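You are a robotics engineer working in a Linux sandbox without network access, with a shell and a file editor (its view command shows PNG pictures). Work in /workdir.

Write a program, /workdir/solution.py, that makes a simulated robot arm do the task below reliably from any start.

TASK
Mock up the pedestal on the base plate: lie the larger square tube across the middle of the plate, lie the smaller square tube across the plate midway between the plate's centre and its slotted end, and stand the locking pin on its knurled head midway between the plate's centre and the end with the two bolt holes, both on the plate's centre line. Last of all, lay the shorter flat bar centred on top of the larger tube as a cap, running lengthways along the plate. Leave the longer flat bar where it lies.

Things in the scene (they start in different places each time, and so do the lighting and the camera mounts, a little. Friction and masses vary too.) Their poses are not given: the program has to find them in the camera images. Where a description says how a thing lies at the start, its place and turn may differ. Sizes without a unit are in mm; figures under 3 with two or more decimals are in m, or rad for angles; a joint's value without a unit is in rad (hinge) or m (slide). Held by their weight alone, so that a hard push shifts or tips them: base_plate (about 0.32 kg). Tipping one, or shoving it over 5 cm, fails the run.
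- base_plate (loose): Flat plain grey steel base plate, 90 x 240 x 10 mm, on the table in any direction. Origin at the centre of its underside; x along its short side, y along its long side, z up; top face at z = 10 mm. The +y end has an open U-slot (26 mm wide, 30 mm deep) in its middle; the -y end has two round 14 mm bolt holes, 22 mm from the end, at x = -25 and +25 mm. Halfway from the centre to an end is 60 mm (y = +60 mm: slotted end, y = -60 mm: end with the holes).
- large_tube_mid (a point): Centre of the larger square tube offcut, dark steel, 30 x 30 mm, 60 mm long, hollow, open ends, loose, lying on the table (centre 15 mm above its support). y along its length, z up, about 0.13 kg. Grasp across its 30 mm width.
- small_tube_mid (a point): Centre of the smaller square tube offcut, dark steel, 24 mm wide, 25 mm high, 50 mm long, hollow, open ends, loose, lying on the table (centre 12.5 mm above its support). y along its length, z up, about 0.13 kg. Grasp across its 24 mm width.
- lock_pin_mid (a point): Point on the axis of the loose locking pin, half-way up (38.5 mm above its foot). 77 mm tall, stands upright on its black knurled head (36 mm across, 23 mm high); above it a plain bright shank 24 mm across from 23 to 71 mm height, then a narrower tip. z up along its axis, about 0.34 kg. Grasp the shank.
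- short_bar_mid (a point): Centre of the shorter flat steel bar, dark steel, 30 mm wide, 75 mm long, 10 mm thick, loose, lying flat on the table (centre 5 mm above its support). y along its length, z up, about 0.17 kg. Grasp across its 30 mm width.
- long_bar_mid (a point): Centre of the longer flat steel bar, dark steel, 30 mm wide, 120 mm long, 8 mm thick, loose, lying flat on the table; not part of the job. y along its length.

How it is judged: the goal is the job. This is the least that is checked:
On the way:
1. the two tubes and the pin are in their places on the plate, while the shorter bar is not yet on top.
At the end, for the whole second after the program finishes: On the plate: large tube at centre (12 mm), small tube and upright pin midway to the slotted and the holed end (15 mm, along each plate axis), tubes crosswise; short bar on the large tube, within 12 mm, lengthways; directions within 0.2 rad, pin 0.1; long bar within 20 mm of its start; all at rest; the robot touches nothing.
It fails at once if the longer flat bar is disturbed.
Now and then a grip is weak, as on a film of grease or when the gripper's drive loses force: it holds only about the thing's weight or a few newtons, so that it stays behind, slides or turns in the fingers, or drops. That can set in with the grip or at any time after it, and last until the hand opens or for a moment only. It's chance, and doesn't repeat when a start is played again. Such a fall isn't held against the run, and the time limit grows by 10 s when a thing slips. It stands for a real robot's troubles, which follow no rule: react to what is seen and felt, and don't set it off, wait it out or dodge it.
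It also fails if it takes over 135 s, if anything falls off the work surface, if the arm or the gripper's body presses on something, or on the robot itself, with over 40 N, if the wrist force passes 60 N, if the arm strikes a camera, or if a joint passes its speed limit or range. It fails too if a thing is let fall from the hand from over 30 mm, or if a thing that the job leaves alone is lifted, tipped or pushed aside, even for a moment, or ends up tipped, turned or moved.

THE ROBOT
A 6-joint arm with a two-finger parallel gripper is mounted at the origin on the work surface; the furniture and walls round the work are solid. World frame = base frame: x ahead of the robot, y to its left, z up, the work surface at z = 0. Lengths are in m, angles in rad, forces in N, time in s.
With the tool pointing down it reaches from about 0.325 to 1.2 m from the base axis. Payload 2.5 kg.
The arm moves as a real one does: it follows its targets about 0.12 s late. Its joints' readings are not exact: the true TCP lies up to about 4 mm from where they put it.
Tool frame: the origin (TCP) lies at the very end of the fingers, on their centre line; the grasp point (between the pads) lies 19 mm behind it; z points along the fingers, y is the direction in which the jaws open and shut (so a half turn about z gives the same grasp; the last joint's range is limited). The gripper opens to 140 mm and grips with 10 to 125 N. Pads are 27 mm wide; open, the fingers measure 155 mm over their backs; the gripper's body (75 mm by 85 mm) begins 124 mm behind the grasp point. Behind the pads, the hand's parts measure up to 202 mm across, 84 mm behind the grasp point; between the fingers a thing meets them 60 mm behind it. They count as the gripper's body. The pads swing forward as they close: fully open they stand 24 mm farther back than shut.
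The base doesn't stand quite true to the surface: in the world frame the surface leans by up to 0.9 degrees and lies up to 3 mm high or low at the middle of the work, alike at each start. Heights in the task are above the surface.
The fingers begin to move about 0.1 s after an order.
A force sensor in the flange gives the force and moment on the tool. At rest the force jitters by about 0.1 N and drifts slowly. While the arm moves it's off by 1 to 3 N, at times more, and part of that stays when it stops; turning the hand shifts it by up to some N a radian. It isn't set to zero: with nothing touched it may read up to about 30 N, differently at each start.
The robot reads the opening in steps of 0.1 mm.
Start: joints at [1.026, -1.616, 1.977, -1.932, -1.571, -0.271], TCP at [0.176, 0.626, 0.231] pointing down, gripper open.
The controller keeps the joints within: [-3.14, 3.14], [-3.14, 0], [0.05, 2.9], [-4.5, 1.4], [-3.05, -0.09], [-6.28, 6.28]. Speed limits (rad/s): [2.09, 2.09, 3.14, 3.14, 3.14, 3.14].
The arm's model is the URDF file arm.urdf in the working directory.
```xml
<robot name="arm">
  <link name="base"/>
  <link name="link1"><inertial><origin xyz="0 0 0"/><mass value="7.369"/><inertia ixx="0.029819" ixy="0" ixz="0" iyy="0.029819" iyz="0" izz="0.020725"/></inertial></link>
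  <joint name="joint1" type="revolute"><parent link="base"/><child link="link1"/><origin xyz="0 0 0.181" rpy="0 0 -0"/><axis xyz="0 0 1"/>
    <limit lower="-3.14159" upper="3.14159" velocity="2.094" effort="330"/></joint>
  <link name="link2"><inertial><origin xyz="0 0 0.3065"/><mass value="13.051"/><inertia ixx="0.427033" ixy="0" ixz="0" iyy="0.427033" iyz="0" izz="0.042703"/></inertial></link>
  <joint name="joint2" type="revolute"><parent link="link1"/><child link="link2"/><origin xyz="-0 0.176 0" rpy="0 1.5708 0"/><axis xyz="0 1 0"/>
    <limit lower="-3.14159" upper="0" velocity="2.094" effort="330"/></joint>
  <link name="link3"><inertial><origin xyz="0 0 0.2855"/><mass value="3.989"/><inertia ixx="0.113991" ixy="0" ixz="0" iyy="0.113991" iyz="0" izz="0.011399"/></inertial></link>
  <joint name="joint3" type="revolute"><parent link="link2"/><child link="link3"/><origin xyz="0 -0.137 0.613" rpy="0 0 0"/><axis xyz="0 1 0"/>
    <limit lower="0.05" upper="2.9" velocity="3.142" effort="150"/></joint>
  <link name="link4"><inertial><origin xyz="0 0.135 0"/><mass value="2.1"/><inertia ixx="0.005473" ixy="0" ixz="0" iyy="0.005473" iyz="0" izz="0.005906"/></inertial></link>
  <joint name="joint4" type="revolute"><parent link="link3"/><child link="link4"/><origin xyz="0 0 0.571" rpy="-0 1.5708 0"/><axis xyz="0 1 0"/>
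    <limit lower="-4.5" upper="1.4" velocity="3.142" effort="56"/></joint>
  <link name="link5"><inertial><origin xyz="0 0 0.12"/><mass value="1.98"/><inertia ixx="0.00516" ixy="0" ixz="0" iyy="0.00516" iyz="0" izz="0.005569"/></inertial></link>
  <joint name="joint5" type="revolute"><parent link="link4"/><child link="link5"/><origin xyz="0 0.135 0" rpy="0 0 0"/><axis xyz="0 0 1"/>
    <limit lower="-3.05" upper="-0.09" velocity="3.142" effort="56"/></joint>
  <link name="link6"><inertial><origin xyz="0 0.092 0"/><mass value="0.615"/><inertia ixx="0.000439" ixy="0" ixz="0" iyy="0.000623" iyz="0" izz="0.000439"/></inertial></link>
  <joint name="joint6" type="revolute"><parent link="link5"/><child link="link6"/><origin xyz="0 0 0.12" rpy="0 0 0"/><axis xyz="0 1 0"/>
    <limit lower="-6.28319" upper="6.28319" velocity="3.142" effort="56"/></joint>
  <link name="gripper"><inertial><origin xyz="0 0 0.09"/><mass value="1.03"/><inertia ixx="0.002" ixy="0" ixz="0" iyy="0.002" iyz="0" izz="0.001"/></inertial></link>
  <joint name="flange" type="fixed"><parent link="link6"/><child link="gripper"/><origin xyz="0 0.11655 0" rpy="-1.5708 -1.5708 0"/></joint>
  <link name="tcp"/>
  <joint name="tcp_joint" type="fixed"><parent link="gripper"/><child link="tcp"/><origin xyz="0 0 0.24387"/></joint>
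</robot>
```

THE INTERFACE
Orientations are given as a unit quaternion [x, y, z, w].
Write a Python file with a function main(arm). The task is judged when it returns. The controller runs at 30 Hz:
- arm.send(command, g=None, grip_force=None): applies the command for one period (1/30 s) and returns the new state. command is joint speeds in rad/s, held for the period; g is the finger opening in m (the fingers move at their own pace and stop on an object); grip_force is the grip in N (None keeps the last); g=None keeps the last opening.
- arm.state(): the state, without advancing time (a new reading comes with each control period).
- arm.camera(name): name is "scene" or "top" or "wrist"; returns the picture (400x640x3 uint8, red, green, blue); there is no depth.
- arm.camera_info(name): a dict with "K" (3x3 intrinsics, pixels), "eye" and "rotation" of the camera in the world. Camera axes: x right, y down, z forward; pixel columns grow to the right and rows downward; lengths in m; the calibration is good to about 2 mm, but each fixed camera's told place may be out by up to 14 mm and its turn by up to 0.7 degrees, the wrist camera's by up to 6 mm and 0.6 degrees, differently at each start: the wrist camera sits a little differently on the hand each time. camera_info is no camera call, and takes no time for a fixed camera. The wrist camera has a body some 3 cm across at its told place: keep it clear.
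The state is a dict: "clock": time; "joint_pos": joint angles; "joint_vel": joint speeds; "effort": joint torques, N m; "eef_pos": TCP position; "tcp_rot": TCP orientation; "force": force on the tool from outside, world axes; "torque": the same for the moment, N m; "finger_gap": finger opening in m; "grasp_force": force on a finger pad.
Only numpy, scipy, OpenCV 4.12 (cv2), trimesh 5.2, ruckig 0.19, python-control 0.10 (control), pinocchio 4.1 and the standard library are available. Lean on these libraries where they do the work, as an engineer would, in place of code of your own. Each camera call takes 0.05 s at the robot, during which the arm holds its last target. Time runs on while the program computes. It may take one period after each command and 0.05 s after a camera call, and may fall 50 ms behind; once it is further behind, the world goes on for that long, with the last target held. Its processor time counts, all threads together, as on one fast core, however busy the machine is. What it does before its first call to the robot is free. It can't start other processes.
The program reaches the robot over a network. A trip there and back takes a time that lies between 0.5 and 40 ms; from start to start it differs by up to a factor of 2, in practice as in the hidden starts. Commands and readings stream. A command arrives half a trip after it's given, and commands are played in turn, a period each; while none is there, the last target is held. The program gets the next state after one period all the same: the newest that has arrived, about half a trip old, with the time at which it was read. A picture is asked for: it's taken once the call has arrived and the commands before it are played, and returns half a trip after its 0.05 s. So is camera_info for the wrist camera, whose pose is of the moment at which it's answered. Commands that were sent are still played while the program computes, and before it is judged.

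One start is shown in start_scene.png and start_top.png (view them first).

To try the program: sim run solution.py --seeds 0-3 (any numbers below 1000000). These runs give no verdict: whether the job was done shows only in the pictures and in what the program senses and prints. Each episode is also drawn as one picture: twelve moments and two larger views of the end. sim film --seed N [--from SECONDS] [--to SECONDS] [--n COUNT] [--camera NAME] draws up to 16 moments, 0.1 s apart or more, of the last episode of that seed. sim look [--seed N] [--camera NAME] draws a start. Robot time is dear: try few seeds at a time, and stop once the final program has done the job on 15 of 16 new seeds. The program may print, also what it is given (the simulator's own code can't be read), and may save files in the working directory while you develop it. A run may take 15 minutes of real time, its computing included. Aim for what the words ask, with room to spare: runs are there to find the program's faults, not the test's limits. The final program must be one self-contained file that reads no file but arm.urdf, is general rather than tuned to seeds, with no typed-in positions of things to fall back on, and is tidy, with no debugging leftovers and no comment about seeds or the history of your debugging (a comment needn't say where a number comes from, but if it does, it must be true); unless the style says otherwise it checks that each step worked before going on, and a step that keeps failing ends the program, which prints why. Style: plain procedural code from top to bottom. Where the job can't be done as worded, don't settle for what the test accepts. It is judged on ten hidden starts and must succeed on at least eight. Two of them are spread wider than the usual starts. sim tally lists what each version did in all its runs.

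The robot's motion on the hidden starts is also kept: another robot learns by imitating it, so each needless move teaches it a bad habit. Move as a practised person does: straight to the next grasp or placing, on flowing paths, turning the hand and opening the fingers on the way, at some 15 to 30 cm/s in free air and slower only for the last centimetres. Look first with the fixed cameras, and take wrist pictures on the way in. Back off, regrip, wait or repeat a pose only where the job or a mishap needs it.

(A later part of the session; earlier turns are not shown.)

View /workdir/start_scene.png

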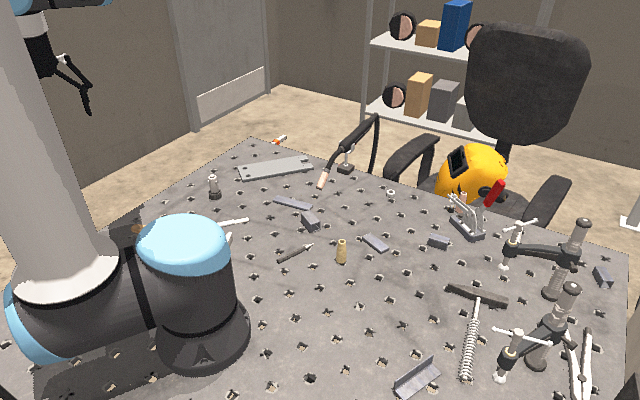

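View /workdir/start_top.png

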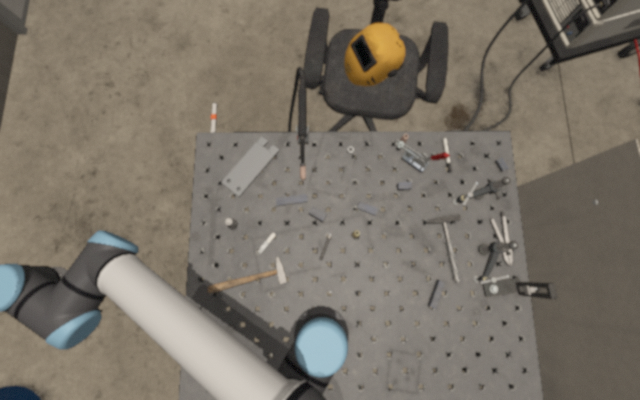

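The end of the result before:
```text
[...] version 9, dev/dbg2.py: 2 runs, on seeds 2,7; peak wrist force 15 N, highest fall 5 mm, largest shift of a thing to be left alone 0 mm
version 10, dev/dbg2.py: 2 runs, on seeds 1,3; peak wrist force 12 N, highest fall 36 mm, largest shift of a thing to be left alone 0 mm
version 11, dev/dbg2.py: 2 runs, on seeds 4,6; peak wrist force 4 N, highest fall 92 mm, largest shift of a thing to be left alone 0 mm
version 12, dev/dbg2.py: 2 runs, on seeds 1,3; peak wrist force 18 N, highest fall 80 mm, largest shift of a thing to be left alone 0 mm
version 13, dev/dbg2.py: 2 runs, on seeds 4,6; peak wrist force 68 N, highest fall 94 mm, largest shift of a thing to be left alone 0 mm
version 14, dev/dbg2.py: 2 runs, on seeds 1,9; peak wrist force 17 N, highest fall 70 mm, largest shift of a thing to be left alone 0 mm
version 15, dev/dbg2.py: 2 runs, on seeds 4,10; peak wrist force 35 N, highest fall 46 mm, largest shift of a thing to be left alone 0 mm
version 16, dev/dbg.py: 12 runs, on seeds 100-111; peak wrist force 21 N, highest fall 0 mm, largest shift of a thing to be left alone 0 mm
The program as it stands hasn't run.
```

```bash
cd /workdir; ls -t pics | head -30; cat dev/tr.py; python3 - <<'E'
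import pickle,glob,os,numpy as np
for f in sorted(glob.glob('data/run_*.pkl'),key=os.path.getmtime)[-30:]:
    d=pickle.load(open(f,'rb'))
    if d['surv']:
        p=d['surv']['base plate'][0];print(f,(p[:2,3]*1e3).round(),np.degrees(np.arctan2(p[1,0],p[0,0])).round())
E
```

```bash
cd /workdir; sim film --seed 103 --from 5 --to 14 --n 12
```

```text
film_72_111.png
film_72_110.png
film_72_109.png
film_72_108.png
film_72_107.png
film_72_106.png
film_72_105.png
film_72_104.png
film_72_103.png
film_72_102.png
film_72_101.png
film_72_100.png
film_60_10.png
film_60_4.png
film_58_9.png
film_58_1.png
film_56_6.png
film_56_4.png
film_54_3.png
film_54_1.png
film_52_6.png
film_52_4.png
film_50_3.png
film_50_1.png
film_48_7.png
film_48_2.png
film_46_3.png
film_46_1.png
film_44_3.png
film_44_2.png
import sys,pickle,numpy as np
np.set_printoptions(suppress=True,precision=2,linewidth=200)
L=pickle.load(open(f'data/run_{sys.argv[1]}.pkl','rb'))['steps']
for s in L[::int(sys.argv[4]) if len(sys.argv)>4 else 1]:
    d=s[2]
    if float(sys.argv[2])<d['clock']<float(sys.argv[3]): print('%.2f'%d['clock'],(d['eef_pos']*1e3).round(1),'zc %.1f'%(s[1][2]*1e3),'gap %.1f gf %.1f'%(d['finger_gap']*1e3,d['grasp_force']),d['force'].round(1),d['torque'],s[4])
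data/run_35835.pkl [569. 101.] 130.0
data/run_33600.pkl [532. 266.] 33.0
data/run_34937.pkl [587. 274.] -73.0
data/run_33107.pkl [614. 251.] -165.0
data/run_34396.pkl [567. 186.] -135.0
data/run_34066.pkl [598. 175.] 2.0
data/run_33719.pkl [525. 265.] 85.0
data/run_32366.pkl [571. 219.] -14.0
data/run_34917.pkl [568. 142.] -54.0
data/run_33066.pkl [530. 337.] -61.0
data/run_35277.pkl [606. 330.] 1.0
data/run_34647.pkl [576. 278.] 56.0
```

```text
picture: /workdir/pics/part_0_103.png
```

View /workdir/pics/part_0_103.png

View /workdir/pics/film_72_103.png

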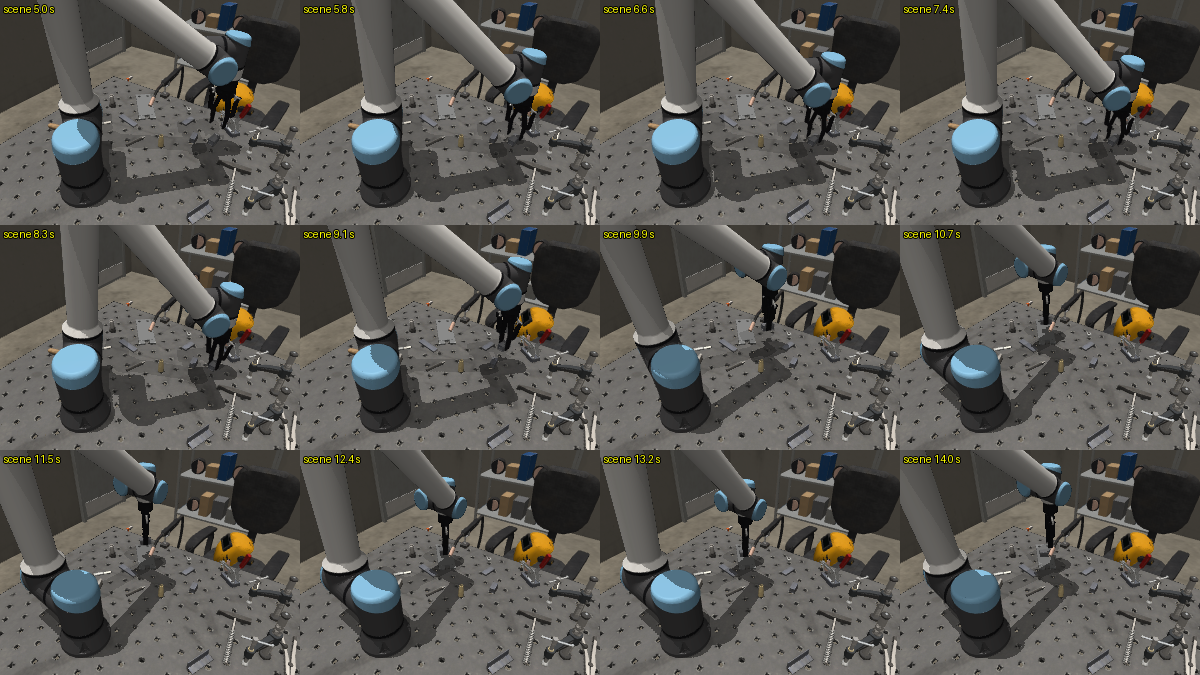

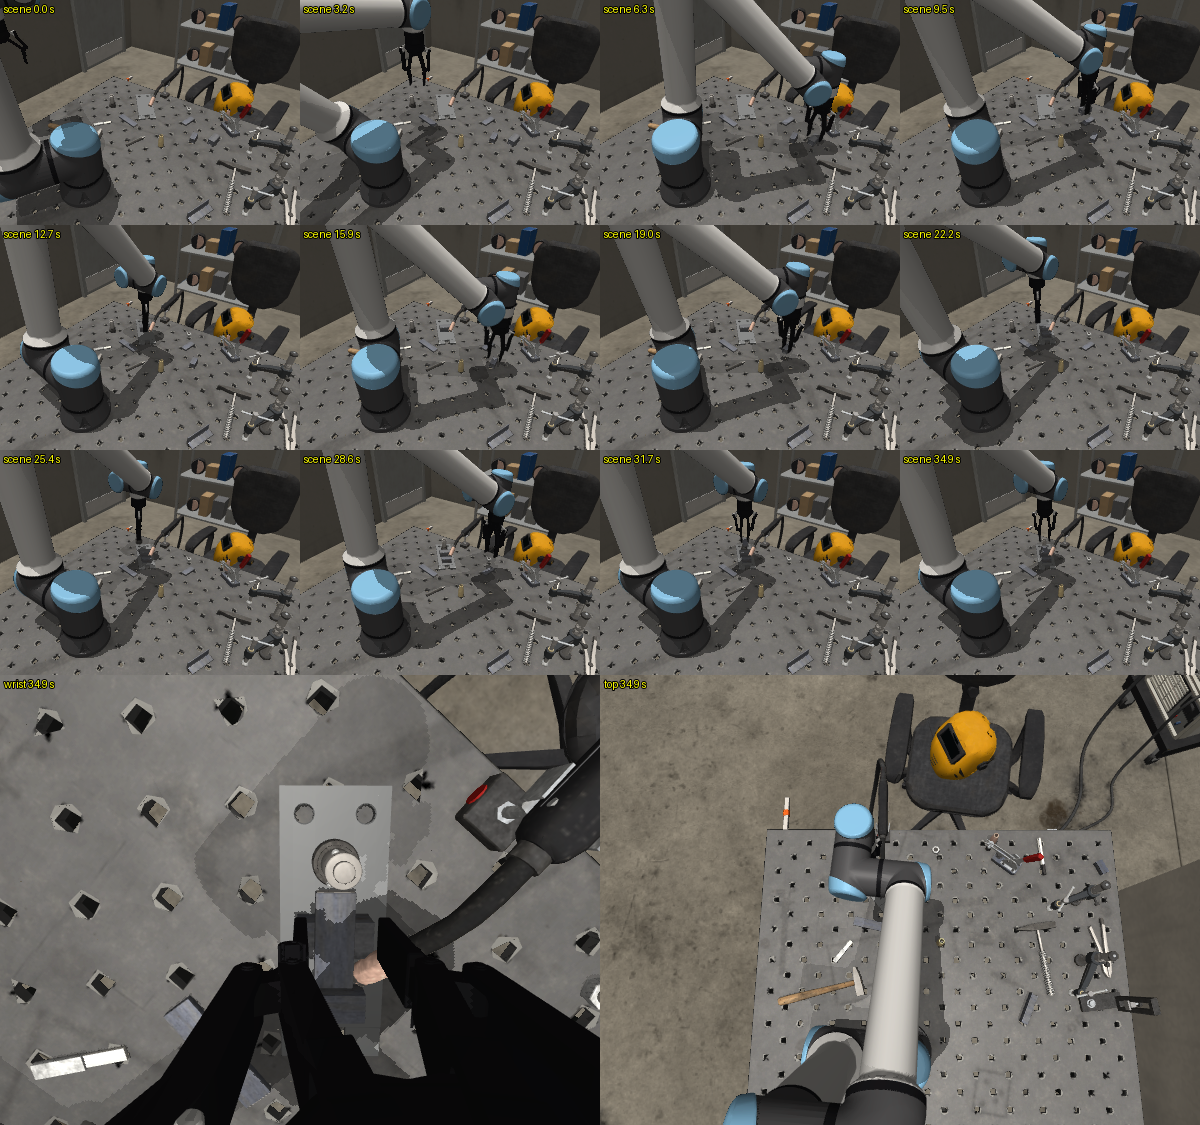

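```bash
cd /workdir; ls dev data | head -80; cat dev/t11.py; time sim look --seed 300 --camera top
```

```text
data:
a.png
b.png
cal0.pkl
m.png
m0.png
m1.png
m2.png
m3.png
p.png
probe0.pkl
probe1.pkl
run_32366.pkl
run_33066.pkl
run_33107.pkl
run_33600.pkl
run_33719.pkl
run_34066.pkl
run_34396.pkl
run_34647.pkl
run_34917.pkl
run_34937.pkl
run_35277.pkl
run_35835.pkl
surv.pkl
sw_32330.pkl
sw_32335.pkl
sw_32813.pkl
sw_33085.pkl
sw_33225.pkl
sw_33235.pkl
sw_33555.pkl
sw_33803.pkl
sw_33968.pkl
sw_34015.pkl
sw_34235.pkl
sw_34401.pkl
sw_35020.pkl
sw_35133.pkl
sw_35320.pkl
sw_35557.pkl
sw_35625.pkl
sw_35709.pkl
sw_35906.pkl
sw_36424.pkl
w.png

dev:
a_head.py
b_vision.py
body1.py
body2.py
build.sh
c_motion.py
cal.py
d_job.py
dbg.py
dbg2.py
inj.py
ortho.py
plot.py
probe.py
rig.py
run.sh
show.py
t1.py
t10.py
t11.py
t12.py
t2.py
t3.py
t4.py
t5.py
t6.py
t7.py
t8.py
t9.py
tr.py
v1.py
v2.py
import sys;sys.path.insert(0,'dev')
from t8 import *
for f in sorted(glob.glob('data/run_*')):
    L=pickle.load(open(f,'rb'));top,sc=[make_view(v[0],v[1],v[2].copy()) for v in L['views'][:2]]
    r=register(make_view(*L['views'][0][:2],L['views'][0][2].copy()));S=survey(top,sc);o=[]
    for n in S:
        F=[x for x in L['fits'] if x[1]==n and x[4]>.36 and x[5]>.7]
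        if F:o.append(np.linalg.norm((F[0][3]-S[n].pose)[:2,3])*1e3)
    print(f[-9:-4],round(r.score,2),np.round(o),np.round([S[n].score for n in S],2))
picture: /workdir/pics/look_13.png

real	0m2.770s
user	0m0.040s
sys	0m0.015s
```

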